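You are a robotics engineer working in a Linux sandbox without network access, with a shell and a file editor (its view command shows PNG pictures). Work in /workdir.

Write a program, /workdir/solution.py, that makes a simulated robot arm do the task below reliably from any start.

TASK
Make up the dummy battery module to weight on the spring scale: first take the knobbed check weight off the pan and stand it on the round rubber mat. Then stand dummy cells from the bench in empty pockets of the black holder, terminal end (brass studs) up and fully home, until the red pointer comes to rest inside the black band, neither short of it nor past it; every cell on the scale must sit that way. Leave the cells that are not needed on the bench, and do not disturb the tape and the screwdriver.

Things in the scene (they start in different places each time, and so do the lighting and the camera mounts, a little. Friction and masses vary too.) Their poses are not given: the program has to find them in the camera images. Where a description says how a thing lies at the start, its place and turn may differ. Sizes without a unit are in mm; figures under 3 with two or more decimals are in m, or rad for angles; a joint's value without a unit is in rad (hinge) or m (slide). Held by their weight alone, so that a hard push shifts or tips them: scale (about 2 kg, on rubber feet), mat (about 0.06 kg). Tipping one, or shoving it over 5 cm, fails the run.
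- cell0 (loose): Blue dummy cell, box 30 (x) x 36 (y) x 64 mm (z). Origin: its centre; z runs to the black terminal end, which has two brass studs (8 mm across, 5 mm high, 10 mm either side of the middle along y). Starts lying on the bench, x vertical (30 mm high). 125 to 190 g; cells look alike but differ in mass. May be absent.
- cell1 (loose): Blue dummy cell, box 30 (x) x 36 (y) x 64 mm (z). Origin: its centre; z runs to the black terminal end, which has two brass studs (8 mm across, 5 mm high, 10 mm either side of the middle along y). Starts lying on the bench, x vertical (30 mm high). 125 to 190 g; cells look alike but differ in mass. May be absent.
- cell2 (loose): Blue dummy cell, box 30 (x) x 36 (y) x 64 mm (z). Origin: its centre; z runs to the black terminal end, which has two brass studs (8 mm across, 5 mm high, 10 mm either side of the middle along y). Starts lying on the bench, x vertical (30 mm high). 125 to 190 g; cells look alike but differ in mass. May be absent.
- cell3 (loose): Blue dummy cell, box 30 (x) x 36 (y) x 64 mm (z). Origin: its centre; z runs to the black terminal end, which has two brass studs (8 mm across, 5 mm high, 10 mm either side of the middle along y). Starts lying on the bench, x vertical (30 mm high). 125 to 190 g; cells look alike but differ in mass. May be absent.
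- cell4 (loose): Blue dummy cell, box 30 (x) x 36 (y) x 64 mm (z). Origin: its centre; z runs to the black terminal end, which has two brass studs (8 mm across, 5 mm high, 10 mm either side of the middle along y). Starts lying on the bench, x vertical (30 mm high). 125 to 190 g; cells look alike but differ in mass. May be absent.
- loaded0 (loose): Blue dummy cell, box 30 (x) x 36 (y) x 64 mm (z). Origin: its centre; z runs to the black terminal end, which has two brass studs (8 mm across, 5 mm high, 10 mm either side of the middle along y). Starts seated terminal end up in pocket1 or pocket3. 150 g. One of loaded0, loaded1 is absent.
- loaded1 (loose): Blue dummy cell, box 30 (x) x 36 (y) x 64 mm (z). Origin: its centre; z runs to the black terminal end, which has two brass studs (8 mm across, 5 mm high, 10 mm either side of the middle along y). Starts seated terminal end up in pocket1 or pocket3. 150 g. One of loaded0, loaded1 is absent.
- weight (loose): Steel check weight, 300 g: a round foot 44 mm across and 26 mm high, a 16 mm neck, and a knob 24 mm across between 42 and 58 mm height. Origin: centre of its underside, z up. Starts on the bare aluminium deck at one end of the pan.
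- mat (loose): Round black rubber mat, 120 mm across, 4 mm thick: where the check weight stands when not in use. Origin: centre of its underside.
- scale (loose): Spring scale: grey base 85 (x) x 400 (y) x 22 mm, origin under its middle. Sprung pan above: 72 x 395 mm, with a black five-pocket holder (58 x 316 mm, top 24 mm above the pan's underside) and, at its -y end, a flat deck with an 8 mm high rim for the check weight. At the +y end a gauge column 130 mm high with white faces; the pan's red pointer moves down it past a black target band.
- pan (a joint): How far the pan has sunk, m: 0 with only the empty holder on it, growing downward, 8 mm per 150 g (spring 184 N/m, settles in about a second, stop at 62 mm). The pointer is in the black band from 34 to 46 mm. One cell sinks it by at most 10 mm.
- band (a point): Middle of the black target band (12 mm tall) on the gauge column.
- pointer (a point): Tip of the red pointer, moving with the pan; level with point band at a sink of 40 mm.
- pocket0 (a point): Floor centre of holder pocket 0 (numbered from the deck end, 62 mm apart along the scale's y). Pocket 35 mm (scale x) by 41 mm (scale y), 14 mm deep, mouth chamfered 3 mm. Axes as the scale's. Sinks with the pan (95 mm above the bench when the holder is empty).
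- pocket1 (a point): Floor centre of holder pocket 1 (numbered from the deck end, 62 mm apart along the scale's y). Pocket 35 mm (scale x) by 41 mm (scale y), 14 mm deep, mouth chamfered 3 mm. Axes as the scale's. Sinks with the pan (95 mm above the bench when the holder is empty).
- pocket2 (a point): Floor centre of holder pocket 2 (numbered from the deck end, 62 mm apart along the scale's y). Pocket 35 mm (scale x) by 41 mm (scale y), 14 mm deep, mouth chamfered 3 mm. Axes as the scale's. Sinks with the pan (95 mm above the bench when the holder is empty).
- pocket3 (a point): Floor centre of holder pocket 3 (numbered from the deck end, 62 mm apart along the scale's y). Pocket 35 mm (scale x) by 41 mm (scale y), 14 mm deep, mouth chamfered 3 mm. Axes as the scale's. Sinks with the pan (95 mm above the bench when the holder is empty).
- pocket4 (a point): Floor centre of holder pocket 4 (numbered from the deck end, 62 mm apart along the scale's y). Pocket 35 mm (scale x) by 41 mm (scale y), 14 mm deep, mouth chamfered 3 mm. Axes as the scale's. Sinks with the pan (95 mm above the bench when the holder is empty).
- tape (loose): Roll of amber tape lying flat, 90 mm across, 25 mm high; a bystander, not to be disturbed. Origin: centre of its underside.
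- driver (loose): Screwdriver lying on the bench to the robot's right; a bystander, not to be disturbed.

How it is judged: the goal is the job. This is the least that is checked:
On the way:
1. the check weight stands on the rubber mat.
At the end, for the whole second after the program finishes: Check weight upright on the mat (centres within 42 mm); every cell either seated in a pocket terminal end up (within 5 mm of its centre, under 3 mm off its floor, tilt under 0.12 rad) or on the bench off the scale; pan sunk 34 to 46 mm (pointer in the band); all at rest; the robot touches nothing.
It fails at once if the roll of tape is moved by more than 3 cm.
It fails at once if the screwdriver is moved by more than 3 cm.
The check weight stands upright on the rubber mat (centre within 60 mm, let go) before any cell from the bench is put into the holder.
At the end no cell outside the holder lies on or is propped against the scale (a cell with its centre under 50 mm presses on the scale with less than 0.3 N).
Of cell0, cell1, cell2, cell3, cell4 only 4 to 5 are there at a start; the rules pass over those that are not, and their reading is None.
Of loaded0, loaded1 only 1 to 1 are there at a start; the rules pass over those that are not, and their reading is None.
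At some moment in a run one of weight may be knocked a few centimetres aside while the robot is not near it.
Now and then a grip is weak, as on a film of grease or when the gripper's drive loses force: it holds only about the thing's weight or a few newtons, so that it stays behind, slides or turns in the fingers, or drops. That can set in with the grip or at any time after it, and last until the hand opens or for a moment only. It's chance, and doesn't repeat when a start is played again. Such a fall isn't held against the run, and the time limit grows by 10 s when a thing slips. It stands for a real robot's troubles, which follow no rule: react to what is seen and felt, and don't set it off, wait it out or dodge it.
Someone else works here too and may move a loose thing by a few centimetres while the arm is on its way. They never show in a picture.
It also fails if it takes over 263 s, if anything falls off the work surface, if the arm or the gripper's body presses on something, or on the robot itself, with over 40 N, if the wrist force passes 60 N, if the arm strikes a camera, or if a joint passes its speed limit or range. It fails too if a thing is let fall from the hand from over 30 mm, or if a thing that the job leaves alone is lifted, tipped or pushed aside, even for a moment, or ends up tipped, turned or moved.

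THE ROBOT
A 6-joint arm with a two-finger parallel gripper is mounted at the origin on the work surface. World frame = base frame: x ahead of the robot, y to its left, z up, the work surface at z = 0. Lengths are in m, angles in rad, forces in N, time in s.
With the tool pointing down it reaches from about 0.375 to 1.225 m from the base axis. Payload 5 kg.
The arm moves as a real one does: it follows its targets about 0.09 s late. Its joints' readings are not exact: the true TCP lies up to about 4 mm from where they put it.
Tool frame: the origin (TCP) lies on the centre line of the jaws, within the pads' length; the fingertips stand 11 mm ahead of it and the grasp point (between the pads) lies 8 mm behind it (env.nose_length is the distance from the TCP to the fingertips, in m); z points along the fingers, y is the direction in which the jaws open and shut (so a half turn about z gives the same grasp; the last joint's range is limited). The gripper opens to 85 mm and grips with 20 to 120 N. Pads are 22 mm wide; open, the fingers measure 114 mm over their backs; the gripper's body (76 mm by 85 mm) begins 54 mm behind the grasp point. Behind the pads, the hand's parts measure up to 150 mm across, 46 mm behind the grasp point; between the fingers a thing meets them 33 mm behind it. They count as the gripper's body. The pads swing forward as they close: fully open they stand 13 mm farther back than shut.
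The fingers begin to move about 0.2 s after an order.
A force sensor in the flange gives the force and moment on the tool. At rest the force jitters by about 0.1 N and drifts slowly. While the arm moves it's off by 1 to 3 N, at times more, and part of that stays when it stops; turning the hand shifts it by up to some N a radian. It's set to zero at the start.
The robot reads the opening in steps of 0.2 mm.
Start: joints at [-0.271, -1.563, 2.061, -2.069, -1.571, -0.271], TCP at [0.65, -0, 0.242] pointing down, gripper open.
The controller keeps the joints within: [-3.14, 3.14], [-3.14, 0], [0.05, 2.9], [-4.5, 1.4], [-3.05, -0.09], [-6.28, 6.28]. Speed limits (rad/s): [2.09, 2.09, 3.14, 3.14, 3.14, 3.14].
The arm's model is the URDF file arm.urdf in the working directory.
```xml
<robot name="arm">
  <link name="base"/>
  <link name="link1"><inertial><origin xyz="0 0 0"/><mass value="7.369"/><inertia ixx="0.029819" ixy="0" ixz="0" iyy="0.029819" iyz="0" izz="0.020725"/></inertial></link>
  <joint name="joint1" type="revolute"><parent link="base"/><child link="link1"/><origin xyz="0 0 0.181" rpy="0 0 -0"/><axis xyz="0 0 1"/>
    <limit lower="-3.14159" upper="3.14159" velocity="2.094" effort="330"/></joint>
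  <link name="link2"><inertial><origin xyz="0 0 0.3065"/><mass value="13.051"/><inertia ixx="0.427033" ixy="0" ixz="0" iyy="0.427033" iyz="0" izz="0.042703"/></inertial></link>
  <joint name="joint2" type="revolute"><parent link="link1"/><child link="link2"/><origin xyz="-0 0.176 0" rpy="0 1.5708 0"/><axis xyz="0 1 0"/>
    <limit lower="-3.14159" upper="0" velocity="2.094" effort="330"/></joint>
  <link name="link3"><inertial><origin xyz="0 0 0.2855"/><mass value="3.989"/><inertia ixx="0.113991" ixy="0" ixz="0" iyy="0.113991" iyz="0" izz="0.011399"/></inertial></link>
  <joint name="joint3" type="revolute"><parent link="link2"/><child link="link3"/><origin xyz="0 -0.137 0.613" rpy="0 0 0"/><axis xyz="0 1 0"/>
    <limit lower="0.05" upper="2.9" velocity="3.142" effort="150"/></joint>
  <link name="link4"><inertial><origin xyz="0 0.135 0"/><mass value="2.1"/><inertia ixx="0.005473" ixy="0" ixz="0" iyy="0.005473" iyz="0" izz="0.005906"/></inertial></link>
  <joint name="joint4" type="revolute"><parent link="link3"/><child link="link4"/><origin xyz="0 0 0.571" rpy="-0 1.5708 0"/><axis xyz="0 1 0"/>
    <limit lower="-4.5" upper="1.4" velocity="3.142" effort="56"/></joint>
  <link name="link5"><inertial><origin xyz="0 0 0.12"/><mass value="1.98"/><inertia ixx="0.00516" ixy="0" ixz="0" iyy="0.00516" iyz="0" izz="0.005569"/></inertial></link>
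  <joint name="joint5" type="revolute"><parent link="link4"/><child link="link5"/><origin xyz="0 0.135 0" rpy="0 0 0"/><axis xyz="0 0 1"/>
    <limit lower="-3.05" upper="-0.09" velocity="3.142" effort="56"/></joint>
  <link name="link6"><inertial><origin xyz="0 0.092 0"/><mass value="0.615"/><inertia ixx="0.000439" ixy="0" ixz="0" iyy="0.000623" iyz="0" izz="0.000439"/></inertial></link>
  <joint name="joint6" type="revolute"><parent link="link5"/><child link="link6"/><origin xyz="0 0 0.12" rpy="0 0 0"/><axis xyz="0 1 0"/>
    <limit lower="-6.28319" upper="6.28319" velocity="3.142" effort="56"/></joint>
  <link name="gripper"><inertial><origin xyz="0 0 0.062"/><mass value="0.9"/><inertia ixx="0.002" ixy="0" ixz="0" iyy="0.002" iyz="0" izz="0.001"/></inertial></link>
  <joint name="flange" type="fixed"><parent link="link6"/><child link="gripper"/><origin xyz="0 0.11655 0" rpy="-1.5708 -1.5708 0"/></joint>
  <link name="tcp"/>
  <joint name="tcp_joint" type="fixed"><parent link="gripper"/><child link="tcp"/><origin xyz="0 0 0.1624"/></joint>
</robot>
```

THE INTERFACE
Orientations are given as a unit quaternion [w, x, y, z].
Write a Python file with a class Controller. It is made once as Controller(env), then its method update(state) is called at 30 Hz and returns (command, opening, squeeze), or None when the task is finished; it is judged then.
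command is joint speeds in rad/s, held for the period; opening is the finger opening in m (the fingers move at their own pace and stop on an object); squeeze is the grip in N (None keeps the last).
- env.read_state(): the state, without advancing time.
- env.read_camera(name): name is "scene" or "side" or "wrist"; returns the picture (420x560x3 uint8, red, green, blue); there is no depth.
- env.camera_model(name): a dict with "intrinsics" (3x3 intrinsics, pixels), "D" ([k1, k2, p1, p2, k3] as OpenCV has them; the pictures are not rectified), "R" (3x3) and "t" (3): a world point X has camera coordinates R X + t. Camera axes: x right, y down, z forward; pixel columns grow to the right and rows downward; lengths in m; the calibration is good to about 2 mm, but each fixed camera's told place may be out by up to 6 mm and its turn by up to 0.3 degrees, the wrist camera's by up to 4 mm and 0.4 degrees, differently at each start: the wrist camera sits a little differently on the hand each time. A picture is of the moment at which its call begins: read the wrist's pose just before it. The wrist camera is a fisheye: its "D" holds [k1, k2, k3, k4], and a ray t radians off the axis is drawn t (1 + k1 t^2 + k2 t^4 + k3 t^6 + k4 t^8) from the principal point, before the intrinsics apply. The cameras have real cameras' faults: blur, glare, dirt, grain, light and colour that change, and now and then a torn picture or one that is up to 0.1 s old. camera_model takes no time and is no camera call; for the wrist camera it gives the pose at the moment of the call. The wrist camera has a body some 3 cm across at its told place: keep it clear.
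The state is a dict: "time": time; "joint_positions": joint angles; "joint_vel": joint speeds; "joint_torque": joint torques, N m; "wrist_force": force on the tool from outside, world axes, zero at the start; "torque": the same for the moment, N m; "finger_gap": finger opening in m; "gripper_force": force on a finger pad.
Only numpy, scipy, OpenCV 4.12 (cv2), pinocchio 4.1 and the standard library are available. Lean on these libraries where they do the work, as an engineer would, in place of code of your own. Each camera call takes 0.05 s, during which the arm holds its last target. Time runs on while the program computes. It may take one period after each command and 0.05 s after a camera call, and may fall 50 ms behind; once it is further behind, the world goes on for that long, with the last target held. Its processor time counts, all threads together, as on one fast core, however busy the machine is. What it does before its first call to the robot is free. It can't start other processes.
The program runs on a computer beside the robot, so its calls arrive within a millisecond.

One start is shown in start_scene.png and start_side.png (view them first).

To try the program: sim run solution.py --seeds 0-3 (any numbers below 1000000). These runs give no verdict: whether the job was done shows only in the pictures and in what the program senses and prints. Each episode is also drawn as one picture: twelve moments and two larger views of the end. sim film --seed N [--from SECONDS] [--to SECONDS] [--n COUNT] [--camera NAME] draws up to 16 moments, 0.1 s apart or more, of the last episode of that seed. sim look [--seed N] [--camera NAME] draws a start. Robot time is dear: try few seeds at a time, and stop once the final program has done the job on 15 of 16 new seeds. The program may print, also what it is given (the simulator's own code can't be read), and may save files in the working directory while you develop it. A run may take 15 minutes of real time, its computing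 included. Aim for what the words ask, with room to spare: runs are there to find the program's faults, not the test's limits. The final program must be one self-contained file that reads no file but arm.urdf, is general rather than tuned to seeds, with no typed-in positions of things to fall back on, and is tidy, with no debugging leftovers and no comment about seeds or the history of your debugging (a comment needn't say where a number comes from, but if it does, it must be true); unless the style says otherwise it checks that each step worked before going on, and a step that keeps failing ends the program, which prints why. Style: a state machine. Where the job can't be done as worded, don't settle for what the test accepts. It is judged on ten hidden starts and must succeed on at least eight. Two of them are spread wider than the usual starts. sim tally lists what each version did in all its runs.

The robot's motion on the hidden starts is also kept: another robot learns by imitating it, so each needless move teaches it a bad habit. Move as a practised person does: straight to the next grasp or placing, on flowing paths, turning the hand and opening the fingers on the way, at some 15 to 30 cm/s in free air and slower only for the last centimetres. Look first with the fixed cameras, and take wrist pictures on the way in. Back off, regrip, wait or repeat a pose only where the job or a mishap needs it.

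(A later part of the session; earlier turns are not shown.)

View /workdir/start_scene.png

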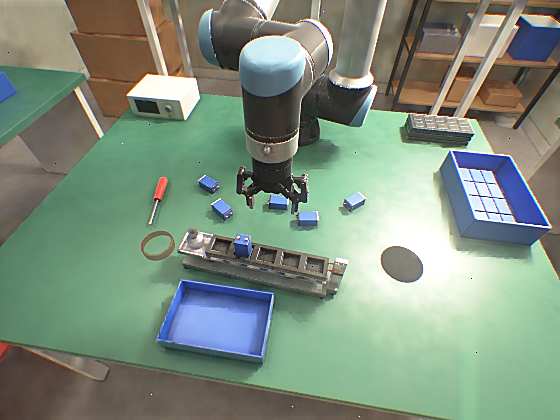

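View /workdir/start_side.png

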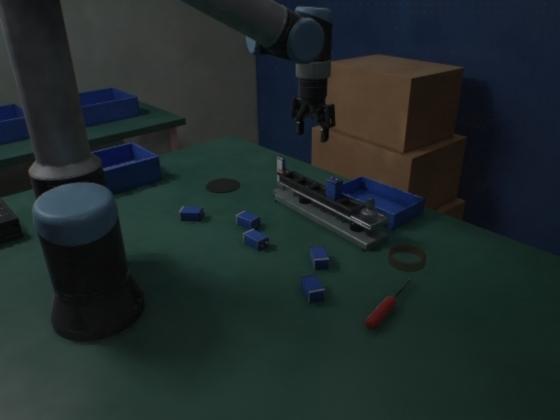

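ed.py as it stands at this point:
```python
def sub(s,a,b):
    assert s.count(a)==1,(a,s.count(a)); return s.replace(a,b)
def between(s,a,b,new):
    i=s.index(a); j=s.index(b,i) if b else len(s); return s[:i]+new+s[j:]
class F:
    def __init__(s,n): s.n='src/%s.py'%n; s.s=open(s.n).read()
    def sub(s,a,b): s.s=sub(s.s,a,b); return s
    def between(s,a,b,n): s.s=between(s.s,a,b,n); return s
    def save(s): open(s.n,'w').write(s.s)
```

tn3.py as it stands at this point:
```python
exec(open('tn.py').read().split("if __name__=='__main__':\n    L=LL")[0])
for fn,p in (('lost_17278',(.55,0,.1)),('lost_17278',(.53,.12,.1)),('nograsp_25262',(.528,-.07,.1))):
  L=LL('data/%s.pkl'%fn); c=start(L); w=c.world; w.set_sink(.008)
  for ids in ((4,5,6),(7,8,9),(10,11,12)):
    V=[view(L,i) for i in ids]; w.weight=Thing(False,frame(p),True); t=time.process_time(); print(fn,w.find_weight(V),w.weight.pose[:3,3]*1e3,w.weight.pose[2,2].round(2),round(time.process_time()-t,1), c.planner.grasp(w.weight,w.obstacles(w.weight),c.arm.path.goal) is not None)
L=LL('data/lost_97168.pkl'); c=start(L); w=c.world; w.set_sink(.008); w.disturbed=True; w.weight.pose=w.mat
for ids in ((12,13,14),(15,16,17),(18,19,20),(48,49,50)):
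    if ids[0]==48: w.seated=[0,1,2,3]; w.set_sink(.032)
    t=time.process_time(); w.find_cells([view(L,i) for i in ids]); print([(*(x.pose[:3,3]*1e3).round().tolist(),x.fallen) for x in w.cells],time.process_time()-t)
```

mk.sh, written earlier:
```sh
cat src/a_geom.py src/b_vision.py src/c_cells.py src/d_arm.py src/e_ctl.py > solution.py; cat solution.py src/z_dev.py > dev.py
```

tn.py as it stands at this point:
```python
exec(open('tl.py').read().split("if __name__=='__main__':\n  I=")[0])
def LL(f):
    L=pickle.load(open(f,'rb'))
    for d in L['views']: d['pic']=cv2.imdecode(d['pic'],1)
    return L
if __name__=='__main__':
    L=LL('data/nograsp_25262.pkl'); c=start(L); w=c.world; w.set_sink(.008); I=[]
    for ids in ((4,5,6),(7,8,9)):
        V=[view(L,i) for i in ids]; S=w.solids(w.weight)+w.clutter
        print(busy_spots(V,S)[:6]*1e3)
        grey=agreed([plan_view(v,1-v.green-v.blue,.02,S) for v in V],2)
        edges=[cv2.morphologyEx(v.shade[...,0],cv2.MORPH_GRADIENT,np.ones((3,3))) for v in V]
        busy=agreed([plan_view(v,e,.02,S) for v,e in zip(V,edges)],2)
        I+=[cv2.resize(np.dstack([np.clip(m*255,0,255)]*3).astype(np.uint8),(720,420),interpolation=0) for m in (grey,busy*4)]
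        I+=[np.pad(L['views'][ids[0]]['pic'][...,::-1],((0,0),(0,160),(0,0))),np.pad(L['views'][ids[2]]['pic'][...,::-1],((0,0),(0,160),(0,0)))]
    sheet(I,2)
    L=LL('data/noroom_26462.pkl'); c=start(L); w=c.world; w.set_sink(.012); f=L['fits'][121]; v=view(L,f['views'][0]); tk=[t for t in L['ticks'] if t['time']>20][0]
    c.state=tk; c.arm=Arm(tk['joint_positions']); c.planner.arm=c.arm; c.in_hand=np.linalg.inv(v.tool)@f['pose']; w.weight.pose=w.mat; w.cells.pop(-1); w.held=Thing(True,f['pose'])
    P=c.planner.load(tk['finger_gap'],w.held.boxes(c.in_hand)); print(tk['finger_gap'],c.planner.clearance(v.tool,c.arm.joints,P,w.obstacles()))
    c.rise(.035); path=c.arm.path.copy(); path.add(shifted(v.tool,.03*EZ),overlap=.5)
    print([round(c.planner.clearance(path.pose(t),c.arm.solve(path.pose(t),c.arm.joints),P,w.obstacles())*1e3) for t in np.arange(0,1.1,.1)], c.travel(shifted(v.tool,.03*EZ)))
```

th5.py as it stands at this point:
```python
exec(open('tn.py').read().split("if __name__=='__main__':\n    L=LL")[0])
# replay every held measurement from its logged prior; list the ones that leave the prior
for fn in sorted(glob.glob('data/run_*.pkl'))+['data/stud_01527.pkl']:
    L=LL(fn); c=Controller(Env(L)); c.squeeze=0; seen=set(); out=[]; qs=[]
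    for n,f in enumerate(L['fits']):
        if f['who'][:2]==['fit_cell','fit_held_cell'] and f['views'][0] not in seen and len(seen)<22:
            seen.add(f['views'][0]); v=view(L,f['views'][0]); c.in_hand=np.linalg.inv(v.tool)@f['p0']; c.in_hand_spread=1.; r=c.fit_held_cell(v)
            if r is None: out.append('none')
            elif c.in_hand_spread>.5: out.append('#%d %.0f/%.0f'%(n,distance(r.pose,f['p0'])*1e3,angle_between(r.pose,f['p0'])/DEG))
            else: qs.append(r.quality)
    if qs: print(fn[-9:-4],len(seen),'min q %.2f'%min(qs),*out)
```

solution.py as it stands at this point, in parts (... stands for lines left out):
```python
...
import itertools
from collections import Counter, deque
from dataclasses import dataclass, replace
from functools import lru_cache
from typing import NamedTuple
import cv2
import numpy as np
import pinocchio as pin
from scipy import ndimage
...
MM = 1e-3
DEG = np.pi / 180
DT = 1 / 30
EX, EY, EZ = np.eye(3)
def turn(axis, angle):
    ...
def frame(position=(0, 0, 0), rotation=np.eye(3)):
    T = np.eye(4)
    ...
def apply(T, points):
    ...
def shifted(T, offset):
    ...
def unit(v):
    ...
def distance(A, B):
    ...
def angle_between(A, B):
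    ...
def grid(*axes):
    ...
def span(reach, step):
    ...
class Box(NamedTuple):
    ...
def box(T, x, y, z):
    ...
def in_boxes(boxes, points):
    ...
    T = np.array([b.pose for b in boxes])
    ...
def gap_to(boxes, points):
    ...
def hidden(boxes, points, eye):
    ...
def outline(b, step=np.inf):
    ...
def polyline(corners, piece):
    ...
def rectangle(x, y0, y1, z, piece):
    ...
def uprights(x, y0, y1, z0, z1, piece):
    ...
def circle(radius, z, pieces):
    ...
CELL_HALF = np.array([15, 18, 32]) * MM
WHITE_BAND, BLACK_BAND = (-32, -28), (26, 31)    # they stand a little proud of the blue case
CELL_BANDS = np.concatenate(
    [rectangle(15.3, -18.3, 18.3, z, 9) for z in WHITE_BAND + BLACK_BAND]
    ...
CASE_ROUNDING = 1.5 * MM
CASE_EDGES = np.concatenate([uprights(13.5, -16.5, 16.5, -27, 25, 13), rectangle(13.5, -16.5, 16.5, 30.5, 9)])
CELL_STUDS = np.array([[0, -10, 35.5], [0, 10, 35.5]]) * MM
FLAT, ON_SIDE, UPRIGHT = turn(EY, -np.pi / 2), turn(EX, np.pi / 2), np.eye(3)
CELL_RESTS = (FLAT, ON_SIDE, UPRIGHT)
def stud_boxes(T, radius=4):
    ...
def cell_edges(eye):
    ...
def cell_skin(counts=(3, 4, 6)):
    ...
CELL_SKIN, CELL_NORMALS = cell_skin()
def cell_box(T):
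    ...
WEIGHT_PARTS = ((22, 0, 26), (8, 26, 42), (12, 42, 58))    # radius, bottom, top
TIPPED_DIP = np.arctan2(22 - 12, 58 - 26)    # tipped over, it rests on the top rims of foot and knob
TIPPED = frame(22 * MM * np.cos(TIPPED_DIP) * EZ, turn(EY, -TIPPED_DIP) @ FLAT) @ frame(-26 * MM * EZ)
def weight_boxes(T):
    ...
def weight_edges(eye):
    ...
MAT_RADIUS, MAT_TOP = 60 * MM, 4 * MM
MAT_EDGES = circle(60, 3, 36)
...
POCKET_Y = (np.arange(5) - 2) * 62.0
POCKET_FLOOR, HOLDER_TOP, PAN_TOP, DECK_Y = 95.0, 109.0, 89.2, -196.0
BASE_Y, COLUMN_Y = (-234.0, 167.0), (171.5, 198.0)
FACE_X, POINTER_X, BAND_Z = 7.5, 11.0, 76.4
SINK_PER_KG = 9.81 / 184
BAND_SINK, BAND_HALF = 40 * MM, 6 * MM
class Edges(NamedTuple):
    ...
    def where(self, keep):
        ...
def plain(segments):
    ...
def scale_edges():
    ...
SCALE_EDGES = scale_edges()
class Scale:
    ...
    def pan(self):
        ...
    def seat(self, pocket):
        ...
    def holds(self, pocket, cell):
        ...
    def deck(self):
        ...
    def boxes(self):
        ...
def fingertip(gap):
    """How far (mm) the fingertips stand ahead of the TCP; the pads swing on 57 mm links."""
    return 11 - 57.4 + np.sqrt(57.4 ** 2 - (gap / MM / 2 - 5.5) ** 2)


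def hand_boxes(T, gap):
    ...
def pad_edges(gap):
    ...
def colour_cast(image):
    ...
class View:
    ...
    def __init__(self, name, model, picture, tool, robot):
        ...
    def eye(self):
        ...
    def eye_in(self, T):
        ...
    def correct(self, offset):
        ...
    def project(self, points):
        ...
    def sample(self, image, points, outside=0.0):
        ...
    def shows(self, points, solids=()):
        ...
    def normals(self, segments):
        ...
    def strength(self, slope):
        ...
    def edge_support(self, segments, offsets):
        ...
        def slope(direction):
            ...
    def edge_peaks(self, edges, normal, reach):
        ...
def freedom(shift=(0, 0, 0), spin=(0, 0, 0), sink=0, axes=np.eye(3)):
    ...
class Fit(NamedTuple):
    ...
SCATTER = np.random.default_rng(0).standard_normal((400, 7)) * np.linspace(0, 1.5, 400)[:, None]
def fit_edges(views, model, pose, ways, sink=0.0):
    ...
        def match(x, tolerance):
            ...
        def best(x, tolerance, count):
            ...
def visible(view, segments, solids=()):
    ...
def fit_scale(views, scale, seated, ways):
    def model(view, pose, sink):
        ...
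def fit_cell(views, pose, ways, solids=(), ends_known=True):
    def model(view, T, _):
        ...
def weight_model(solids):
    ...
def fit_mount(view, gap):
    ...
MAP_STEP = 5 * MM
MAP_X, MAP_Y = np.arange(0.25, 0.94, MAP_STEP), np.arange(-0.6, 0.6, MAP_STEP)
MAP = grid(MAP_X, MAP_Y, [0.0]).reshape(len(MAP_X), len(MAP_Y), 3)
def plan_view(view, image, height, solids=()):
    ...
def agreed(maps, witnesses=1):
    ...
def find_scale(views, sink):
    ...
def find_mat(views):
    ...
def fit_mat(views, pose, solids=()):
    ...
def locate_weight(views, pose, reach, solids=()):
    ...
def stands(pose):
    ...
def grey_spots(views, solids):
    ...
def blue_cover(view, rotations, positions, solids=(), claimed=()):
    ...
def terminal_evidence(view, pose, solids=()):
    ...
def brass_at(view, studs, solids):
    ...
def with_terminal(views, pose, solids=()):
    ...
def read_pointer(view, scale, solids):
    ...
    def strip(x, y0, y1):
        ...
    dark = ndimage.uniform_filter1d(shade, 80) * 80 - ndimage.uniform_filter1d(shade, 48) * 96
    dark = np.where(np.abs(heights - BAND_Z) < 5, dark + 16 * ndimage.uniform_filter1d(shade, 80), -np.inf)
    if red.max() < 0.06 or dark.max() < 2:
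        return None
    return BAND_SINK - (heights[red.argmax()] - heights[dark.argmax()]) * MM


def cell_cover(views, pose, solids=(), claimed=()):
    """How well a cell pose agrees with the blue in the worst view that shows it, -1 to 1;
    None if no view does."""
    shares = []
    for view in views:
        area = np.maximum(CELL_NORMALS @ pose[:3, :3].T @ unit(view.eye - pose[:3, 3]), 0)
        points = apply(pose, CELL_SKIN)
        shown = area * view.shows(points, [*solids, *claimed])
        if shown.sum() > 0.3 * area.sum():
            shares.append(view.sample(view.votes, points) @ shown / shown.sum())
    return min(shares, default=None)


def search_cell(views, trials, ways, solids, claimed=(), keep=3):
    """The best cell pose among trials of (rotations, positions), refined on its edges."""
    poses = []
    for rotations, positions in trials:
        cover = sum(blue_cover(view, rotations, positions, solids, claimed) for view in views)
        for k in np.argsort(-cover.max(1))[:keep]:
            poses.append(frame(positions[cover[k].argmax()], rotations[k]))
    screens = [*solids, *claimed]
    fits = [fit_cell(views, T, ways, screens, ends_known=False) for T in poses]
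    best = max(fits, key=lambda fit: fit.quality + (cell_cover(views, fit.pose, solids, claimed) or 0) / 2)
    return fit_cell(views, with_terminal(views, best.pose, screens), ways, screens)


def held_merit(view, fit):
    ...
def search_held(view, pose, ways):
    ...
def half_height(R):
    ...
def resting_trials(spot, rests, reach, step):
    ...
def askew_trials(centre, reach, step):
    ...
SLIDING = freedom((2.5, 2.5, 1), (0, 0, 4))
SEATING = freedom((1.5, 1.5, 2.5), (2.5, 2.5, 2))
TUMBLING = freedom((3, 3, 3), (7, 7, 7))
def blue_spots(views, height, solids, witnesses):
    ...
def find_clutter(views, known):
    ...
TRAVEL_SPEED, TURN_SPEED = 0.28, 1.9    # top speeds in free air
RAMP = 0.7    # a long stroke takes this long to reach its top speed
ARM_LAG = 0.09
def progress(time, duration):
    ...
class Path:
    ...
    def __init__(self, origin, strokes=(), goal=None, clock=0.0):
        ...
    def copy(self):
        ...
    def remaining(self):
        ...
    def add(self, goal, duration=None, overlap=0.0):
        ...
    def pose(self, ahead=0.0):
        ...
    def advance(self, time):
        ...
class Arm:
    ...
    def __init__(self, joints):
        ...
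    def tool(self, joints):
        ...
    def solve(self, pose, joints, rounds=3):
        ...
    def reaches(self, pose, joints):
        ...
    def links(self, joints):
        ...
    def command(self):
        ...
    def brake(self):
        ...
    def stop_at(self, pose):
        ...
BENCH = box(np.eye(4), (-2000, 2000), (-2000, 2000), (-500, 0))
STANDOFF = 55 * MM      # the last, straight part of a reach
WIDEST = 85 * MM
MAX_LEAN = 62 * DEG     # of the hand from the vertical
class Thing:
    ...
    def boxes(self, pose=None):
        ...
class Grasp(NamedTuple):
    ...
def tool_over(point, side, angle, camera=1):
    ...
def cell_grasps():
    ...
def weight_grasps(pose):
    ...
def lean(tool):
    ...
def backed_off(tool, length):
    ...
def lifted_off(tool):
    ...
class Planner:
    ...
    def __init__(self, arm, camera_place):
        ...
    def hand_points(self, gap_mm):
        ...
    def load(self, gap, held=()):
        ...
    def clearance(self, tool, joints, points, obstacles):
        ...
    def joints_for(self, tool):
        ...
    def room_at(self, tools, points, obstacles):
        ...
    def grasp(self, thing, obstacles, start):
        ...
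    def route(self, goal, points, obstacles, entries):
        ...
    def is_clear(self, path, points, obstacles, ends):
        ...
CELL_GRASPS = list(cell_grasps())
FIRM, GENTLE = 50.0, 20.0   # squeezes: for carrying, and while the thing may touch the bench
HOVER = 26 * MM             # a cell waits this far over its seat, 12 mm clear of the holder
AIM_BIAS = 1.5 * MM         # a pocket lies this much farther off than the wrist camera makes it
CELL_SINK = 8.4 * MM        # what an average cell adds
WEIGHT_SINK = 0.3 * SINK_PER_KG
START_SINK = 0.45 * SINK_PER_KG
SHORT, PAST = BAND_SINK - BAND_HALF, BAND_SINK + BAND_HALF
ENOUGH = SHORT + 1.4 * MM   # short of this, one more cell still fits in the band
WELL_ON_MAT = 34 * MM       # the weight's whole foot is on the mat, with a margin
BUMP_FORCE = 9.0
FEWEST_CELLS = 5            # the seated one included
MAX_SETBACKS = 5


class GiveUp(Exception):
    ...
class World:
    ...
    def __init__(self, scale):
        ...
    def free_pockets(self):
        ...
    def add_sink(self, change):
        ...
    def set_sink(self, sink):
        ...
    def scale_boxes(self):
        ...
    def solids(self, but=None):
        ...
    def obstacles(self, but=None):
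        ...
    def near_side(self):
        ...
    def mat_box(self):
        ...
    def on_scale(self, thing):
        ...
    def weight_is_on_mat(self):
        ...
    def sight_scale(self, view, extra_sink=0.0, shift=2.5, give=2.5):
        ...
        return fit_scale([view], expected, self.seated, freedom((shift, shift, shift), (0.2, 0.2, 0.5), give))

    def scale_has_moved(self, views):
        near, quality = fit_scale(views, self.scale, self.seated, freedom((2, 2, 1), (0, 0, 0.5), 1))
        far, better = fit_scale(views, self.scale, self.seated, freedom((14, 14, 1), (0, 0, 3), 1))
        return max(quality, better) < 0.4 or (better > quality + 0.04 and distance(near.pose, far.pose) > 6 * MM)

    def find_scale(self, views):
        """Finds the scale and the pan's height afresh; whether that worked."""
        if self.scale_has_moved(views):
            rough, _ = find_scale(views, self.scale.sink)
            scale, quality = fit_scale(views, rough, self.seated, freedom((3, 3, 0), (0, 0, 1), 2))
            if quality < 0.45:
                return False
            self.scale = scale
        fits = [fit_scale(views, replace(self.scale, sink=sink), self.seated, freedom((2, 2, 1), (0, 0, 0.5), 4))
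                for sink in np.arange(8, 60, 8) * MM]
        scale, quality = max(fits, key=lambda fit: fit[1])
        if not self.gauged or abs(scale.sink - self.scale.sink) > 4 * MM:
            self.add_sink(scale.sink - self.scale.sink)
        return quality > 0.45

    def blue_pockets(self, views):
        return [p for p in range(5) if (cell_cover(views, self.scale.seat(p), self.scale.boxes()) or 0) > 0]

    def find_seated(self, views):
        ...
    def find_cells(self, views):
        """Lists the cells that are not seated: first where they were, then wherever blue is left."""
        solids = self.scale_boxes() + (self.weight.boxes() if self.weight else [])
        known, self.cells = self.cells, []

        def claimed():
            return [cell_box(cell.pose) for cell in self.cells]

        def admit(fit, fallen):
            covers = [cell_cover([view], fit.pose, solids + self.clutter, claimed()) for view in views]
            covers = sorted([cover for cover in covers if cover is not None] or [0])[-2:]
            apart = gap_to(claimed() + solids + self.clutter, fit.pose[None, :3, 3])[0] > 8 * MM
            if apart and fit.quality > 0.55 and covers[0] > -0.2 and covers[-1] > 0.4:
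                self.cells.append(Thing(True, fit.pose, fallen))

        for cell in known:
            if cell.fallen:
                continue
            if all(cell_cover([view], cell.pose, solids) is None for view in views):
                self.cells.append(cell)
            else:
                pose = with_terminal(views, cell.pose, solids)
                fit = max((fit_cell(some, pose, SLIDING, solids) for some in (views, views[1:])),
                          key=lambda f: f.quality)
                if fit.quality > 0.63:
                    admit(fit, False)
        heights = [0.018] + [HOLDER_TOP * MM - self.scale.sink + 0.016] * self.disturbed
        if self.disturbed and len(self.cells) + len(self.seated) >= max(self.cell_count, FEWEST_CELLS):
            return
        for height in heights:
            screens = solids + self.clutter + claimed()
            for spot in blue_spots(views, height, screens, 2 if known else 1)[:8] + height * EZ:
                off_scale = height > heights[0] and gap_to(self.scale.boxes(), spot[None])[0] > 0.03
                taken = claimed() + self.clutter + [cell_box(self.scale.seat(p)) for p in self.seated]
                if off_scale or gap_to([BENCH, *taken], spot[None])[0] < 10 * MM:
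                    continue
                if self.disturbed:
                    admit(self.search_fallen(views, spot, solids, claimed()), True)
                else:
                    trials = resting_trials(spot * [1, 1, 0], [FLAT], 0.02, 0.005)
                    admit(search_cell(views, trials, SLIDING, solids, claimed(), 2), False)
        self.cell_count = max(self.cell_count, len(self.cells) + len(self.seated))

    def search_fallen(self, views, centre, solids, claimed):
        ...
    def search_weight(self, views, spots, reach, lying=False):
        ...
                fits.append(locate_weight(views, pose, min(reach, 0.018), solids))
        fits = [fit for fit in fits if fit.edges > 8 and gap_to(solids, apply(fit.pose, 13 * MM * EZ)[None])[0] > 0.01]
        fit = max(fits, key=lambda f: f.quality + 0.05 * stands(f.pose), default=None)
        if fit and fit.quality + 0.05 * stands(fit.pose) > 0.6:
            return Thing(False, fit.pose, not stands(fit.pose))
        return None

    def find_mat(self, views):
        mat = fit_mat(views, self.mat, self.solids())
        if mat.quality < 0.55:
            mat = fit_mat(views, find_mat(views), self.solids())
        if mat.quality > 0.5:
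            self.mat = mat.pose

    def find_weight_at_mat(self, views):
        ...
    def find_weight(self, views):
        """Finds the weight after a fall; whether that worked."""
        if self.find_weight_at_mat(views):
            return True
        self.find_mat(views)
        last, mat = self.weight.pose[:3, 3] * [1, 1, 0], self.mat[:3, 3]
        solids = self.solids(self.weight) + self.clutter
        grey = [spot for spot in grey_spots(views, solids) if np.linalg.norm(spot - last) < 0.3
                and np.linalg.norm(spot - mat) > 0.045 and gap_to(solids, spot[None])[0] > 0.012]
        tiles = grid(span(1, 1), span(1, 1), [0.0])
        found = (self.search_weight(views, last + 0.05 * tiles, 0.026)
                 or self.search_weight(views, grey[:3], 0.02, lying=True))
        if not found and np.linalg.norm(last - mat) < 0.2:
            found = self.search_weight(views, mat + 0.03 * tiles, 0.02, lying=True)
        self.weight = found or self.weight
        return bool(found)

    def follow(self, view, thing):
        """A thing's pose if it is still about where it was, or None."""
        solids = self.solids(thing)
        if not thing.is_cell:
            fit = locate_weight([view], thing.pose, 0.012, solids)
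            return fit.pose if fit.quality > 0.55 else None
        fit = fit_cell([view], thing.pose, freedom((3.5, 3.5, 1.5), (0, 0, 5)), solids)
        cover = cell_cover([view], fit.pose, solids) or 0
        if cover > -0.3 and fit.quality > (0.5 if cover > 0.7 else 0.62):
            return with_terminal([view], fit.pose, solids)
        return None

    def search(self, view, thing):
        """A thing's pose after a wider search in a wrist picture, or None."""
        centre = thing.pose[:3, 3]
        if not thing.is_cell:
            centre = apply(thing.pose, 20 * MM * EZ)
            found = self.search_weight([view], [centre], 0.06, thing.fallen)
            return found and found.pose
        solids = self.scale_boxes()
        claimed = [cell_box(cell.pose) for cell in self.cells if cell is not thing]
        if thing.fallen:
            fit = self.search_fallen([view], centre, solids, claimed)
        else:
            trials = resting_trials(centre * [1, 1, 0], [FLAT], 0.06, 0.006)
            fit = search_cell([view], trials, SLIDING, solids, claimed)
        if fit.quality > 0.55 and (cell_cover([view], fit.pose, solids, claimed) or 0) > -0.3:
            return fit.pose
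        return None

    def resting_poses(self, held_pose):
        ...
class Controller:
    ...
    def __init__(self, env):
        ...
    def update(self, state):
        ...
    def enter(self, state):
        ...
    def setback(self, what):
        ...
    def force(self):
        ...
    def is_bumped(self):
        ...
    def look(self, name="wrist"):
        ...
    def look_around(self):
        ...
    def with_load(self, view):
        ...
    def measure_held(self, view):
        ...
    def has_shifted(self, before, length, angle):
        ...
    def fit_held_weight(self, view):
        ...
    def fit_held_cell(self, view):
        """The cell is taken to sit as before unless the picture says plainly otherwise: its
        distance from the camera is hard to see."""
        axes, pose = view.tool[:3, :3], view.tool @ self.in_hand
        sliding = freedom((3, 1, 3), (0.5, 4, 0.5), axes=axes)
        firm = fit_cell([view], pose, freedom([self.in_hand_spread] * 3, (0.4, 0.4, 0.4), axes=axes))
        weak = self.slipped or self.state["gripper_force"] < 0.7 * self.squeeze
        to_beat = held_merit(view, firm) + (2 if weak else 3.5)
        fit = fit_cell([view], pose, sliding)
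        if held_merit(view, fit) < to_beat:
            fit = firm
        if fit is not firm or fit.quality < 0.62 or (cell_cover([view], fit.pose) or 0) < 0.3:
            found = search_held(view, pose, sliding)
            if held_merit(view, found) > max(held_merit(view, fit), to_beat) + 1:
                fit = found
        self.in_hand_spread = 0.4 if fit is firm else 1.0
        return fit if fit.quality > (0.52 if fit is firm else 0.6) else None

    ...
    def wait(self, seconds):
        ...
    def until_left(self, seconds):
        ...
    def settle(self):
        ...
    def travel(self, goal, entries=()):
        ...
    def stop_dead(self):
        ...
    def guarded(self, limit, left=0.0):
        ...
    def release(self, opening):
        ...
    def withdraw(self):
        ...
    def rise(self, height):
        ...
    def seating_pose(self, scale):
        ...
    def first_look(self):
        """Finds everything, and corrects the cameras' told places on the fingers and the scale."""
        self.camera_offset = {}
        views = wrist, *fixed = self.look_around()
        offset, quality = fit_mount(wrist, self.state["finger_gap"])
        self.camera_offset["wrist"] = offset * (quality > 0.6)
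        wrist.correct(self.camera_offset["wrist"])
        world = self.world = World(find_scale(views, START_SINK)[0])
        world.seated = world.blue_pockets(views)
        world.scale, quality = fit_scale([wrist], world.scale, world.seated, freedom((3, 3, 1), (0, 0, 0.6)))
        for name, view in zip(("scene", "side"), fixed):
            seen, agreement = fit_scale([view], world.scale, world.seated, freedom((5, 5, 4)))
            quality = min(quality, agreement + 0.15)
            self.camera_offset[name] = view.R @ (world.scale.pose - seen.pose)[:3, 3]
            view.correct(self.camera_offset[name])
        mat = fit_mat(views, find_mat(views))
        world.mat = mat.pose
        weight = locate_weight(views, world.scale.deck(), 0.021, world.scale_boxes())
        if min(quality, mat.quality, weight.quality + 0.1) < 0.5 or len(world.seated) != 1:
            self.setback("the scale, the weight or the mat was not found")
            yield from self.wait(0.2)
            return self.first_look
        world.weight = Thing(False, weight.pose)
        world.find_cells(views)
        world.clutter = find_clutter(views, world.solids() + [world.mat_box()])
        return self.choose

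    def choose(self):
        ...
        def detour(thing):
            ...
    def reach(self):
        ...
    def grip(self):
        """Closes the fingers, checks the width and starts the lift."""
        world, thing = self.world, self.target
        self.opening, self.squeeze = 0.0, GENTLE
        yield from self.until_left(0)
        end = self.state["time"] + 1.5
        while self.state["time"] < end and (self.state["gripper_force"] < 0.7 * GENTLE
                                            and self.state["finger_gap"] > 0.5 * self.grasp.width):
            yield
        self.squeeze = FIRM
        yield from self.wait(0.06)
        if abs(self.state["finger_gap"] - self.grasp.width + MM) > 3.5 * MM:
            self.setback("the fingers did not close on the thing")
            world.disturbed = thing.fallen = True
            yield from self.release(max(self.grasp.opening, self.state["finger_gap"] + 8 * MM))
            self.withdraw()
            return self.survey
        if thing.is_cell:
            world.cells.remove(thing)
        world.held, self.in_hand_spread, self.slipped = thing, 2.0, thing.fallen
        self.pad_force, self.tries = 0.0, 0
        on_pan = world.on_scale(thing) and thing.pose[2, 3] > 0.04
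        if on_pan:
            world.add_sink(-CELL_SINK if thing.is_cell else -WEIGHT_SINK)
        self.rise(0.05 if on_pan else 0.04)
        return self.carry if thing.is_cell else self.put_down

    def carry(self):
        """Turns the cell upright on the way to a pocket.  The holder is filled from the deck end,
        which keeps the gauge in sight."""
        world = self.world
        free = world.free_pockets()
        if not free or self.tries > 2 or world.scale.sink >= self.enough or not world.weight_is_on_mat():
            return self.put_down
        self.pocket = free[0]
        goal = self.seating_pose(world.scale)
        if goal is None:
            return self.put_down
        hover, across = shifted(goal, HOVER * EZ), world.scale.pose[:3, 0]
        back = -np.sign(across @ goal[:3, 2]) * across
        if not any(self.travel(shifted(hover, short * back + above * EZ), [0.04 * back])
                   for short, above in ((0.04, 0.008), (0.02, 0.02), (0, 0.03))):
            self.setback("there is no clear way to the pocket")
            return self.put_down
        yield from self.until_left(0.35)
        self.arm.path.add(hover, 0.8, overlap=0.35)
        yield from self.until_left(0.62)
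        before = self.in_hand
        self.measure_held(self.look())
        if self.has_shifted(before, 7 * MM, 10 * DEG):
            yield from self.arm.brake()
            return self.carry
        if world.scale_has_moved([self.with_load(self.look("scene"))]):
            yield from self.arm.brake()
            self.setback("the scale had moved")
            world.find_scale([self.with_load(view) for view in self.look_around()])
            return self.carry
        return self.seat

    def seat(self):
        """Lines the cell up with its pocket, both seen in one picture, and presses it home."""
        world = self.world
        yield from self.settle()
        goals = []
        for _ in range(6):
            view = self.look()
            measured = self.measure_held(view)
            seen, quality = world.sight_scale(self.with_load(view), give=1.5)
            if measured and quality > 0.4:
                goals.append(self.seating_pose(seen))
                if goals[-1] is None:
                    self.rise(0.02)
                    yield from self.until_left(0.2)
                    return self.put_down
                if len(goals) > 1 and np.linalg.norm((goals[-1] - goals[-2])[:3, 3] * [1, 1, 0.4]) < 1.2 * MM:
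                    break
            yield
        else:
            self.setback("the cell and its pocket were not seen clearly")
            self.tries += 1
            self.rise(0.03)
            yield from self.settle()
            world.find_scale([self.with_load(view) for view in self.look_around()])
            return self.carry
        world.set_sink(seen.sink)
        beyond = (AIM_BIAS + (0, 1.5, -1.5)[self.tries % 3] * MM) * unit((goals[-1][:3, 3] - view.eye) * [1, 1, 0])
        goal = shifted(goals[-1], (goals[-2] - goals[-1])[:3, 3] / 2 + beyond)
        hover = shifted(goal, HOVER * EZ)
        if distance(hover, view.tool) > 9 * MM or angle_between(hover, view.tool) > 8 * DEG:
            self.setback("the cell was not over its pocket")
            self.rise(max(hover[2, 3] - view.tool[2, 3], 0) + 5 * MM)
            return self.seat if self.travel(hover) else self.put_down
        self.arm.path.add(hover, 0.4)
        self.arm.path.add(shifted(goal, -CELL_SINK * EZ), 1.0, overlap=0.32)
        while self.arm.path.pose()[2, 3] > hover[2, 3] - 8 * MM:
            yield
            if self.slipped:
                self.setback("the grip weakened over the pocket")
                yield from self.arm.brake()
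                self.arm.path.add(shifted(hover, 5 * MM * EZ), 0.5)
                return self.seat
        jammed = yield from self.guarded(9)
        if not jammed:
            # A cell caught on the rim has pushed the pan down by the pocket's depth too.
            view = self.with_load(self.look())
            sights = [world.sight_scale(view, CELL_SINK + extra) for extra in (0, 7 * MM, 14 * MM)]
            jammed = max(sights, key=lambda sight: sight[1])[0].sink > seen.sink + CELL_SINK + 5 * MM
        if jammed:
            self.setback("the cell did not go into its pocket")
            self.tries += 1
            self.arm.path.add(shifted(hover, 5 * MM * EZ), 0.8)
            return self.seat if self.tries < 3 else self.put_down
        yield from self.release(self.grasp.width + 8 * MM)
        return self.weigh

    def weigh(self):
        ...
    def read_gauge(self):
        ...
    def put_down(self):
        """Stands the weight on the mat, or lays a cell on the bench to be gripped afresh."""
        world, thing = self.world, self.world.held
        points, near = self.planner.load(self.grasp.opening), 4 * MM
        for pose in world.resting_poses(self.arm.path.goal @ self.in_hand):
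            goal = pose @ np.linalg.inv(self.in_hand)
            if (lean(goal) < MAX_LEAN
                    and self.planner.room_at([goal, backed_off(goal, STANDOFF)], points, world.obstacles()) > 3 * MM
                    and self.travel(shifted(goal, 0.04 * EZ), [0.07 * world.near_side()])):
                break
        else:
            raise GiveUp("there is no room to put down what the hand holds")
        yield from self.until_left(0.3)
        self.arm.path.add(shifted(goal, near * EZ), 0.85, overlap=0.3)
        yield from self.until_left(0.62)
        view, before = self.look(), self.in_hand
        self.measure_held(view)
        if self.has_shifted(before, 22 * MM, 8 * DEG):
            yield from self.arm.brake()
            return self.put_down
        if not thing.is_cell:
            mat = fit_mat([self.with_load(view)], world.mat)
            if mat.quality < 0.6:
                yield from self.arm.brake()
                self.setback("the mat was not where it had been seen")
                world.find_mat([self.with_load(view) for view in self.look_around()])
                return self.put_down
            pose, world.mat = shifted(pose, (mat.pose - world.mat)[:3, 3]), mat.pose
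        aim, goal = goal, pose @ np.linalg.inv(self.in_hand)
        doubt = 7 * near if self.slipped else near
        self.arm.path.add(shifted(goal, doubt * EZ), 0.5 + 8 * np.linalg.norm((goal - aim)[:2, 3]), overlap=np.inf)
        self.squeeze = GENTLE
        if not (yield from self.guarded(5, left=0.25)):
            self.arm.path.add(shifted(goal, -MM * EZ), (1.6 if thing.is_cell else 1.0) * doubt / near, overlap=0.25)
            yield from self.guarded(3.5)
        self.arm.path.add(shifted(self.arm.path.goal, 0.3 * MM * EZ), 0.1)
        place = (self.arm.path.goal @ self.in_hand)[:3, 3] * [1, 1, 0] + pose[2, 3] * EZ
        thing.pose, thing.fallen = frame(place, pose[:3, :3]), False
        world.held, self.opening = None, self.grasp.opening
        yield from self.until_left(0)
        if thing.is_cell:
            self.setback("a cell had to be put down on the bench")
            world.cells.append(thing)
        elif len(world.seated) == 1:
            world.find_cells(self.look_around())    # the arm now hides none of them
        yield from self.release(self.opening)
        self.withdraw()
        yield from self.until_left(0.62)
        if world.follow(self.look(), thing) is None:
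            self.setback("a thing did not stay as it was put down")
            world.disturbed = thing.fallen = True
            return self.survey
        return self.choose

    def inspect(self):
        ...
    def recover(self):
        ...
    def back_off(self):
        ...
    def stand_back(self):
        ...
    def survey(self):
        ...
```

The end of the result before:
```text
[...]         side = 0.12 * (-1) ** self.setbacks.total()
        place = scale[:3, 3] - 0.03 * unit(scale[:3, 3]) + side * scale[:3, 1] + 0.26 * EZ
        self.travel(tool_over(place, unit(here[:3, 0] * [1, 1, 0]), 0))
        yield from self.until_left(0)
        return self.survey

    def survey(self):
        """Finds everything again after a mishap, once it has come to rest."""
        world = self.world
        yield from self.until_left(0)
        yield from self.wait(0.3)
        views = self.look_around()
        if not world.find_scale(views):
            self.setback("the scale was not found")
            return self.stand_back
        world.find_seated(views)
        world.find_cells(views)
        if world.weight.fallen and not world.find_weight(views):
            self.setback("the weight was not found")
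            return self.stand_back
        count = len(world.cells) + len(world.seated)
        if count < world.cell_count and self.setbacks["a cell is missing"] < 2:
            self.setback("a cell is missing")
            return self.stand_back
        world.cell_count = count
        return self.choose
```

```bash
cd /workdir && cat > tb.py <<'E'
exec(open('tn.py').read().split("if __name__=='__main__':\n    L=LL")[0])
full=[];empty=[]
for fn in sorted(glob.glob('data/run_*.pkl')):
    L=LL(fn); c=start(L); w=c.world; jobs=[((0,1,2),list(w.seated),w.scale)]
    for f in L['fits']:
        if f['who'][:2]==['fit_scale','inspect'] and f['sink']>.036: jobs.append((f['views'],range(5),Scale(f['pose'],f['sink'])))
    for ids,seated,s in jobs:
        V=[view(L,i) for i in ids]
        for p in range(5):
            cv=[cell_cover([v],s.seat(p),s.boxes()) for v in V]; cv=[np.nan if x is None else x for x in cv]; (full if p in seated else empty).append(cv)
full,empty=np.array(full),np.array(empty)
print(len(full),'full lowest per view',np.nanmin(full,0),'mean',np.sort(np.nanmean(full,1))[:5],'min',np.sort(np.nanmin(full,1))[:5]); print('empty highest',np.nanmax(empty,0),'mean',np.sort(np.nanmean(empty,1))[-5:],'min',np.sort(np.nanmin(empty,1))[-5:])
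E
python3 tb.py
```

```text
141 full lowest per view [0.58 0.65 0.43] mean [0.72 0.76 0.79 0.79 0.79] min [0.43 0.46 0.58 0.59 0.59]
empty highest [-0.61 -0.29  0.39] mean [-0.5  -0.48 -0.48 -0.43 -0.37] min [-0.84 -0.82 -0.82 -0.81 -0.8 ]
```

```bash
cd /workdir && cat > p24.py <<'E'
from ed import *
F('a_geom').sub("the pads swing on 57 mm links.","the pads swing forward as they close.").save()
c=F('c_cells')
c.between("def cell_cover","def search_cell",'''def cell_cover(view, pose, solids=(), unseen=0.0):
    """How well a cell pose agrees with the blue in a view, -1 to 1."""
    area = np.maximum(CELL_NORMALS @ pose[:3, :3].T @ unit(view.eye - pose[:3, 3]), 0)
    points = apply(pose, CELL_SKIN)
    shown = area * view.shows(points, solids)
    return view.sample(view.votes, points) @ shown / shown.sum() if shown.sum() > 0.3 * area.sum() else unseen


def cell_covers(views, pose, solids):
    """The same for each of the views that show the pose, worst first."""
    covers = [cell_cover(view, pose, solids, None) for view in views]
    return sorted(cover for cover in covers if cover is not None)


''')
c.sub("fit.quality + (cell_cover(views, fit.pose, solids, claimed) or 0) / 2","fit.quality + min(cell_covers(views, fit.pose, screens), default=0) / 2").save()
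e=F('e_ctl')
e.sub("(cell_cover(views, self.scale.seat(p), self.scale.boxes()) or 0) > 0]","np.mean(cell_covers(views, self.scale.seat(p), self.scale.boxes()) or 0) > 0.15]")
e.sub("        return [p for p in range(5) if np.mean","        return [p for p in range(5)\n                if np.mean")
e.between("            covers = [cell_cover([view], fit.pose, solids + self.clutter","            apart =","            covers = cell_covers(views, fit.pose, solids + self.clutter + claimed())[-2:] or [0]\n")
e.sub("if all(cell_cover([view], cell.pose, solids) is None for view in views):","if not cell_covers(views, cell.pose, solids):")
e.sub("cell_cover([view], fit.pose, solids) or 0\n","cell_cover(view, fit.pose, solids)\n").sub("(cell_cover([view], fit.pose, solids, claimed) or 0)","cell_cover(view, fit.pose, solids + claimed)").sub("(cell_cover([view], fit.pose) or 0)","cell_cover(view, fit.pose)")
e.sub("""        heights = [0.018] + [HOLDER_TOP * MM - self.scale.sink + 0.016] * self.disturbed
        if self.disturbed and len(self.cells) + len(self.seated) >= max(self.cell_count, FEWEST_CELLS):
            return
""","""        if self.disturbed and len(self.cells) + len(self.seated) >= max(self.cell_count, FEWEST_CELLS):
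            return
        heights = [0.018] + [HOLDER_TOP * MM - self.scale.sink + 0.016] * self.disturbed
""")
e.sub("""            quality = min(quality, agreement + 0.15)
            self.camera_offset[name] = view.R @ (world.scale.pose - seen.pose)[:3, 3]
""","""            self.camera_offset[name] = view.R @ (world.scale.pose - seen.pose)[:3, 3] * (agreement > 0.4)
""")
e.sub("if min(quality, mat.quality, weight.quality + 0.1) < 0.5 or","if min(quality, mat.quality) < 0.5 or weight.quality < 0.4 or")
e.between('        end = self.state["time"] + 1.5\n',"        self.squeeze = FIRM",'''        end, gap = self.state["time"] + 1.5, np.inf
        while self.state["time"] < end and self.state["gripper_force"] < 0.7 * GENTLE:
            before, gap = gap, self.state["finger_gap"]
            if before - 0.5 * MM < gap < self.grasp.width + 2 * MM:
                break
            yield
''')
e.sub("def find_scale(self, views):","def refind_scale(self, views):").sub("def find_mat(self, views):","def refind_mat(self, views):")
e.s=e.s.replace("world.find_scale(","world.refind_scale(").replace("world.find_mat(","world.refind_mat(").replace("self.find_mat(","self.refind_mat(")
e.sub("WELL_ON_MAT = 34 * MM       # the weight's whole foot is on the mat, with a margin","WELL_ON_MAT = 34 * MM       # within this of its centre the weight's whole foot is on the mat")
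e.save()
E
python3 p24.py; sh mk.sh; python3 -m pyflakes solution.py; awk 'length>120{print FILENAME":"FNR": "length}' src/[a-e]_*.py; python3 tl.py | grep -v sink; python3 tn3.py | tail -5; python3 th5.py | head -4 | cut -c1-80; python3 ps.py 300 320 | tail -1; sed -n 1,30p solution.py; grep -n -i 'seed\|debug\|todo\|print' solution.py; wc -l solution.py
```

```text
97168 0.90s [661.52 -23.17  -0.21] [3] 5 4
19730 0.89s [606.81  -5.48  -2.2 ] [3] 5 4
23083 0.82s [646.87 -44.61   2.04] [1] 4 4
01527 0.84s [649.65  28.25  -0.34] [1] 5 4
26462 0.81s [655.19  19.41  -0.29] [3] 4 4
25262 0.89s [622.44  59.85   0.36] [1] 5 4
48104 0.82s [654.63 -28.38   1.93] [3] 4 4
24339 0.88s [641.01  18.38   0.79] [1] 5 6
17278 0.86s [626.66   4.67  -2.12] [1] 5 4
nograsp_25262 True [ 542.93 -113.45   28.48] -0.29 1.9 False
[(465.0, -259.0, 16.0, False), (494.0, -155.0, 16.0, False), (413.0, 104.0, 16.0, False), (439.0, -6.0, 16.0, False)] 0.18700030600000161
[(465.0, -259.0, 16.0, False), (493.0, -155.0, 16.0, False), (413.0, 105.0, 16.0, False), (439.0, -6.0, 16.0, False)] 0.8477982780000026
[(465.0, -258.0, 17.0, False), (493.0, -155.0, 16.0, False), (413.0, 105.0, 16.0, False), (439.0, -6.0, 16.0, False)] 0.8677623919999995
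[(413.0, 105.0, 16.0, False)] 0.8849703120000001
01527 22 min q 0.89 none none none none none none none none none none none none 
05210 13 min q 0.75
05376 12 min q 0.76 #74 4/4
08766 12 min q 0.77 #63 3/3
Counter({'ok': 20, 'a cell had to be put down on the bench': 4}) len 3.95 peak z 0.172 cpu>0.1: 0.15 max 0.2521873509999999
"""Makes up the dummy battery module to weight on the spring scale.

The check weight goes to the mat, then cells are stood in the holder until the pointer is in
the band.  Things are found with the fixed cameras and fixed more exactly by fitting their
edges in wrist pictures.  A lying cell is gripped with the hand leaning over its terminal end,
so that one turn of the hand stands it up over its pocket.

Sections: geometry, shapes, vision, arm, planning, and the state machine (class Controller).
"""
import itertools
from collections import Counter, deque
from dataclasses import dataclass, replace
from functools import lru_cache
from typing import NamedTuple

import cv2
import numpy as np
import pinocchio as pin
from scipy import ndimage

cv2.setNumThreads(1)

MM = 1e-3
DEG = np.pi / 180
DT = 1 / 30
EX, EY, EZ = np.eye(3)


# ------------------------------------------------------------------------------- geometry

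1438:            print(f"Stopped: {reason}.")
1445:        print(f"{self.state['time']:.1f} s: {what}")
1929:        print(f"Done: {len(world.seated)} cells seated, pointer at {world.scale.sink / MM:.1f} mm.")
1994 solution.py
```

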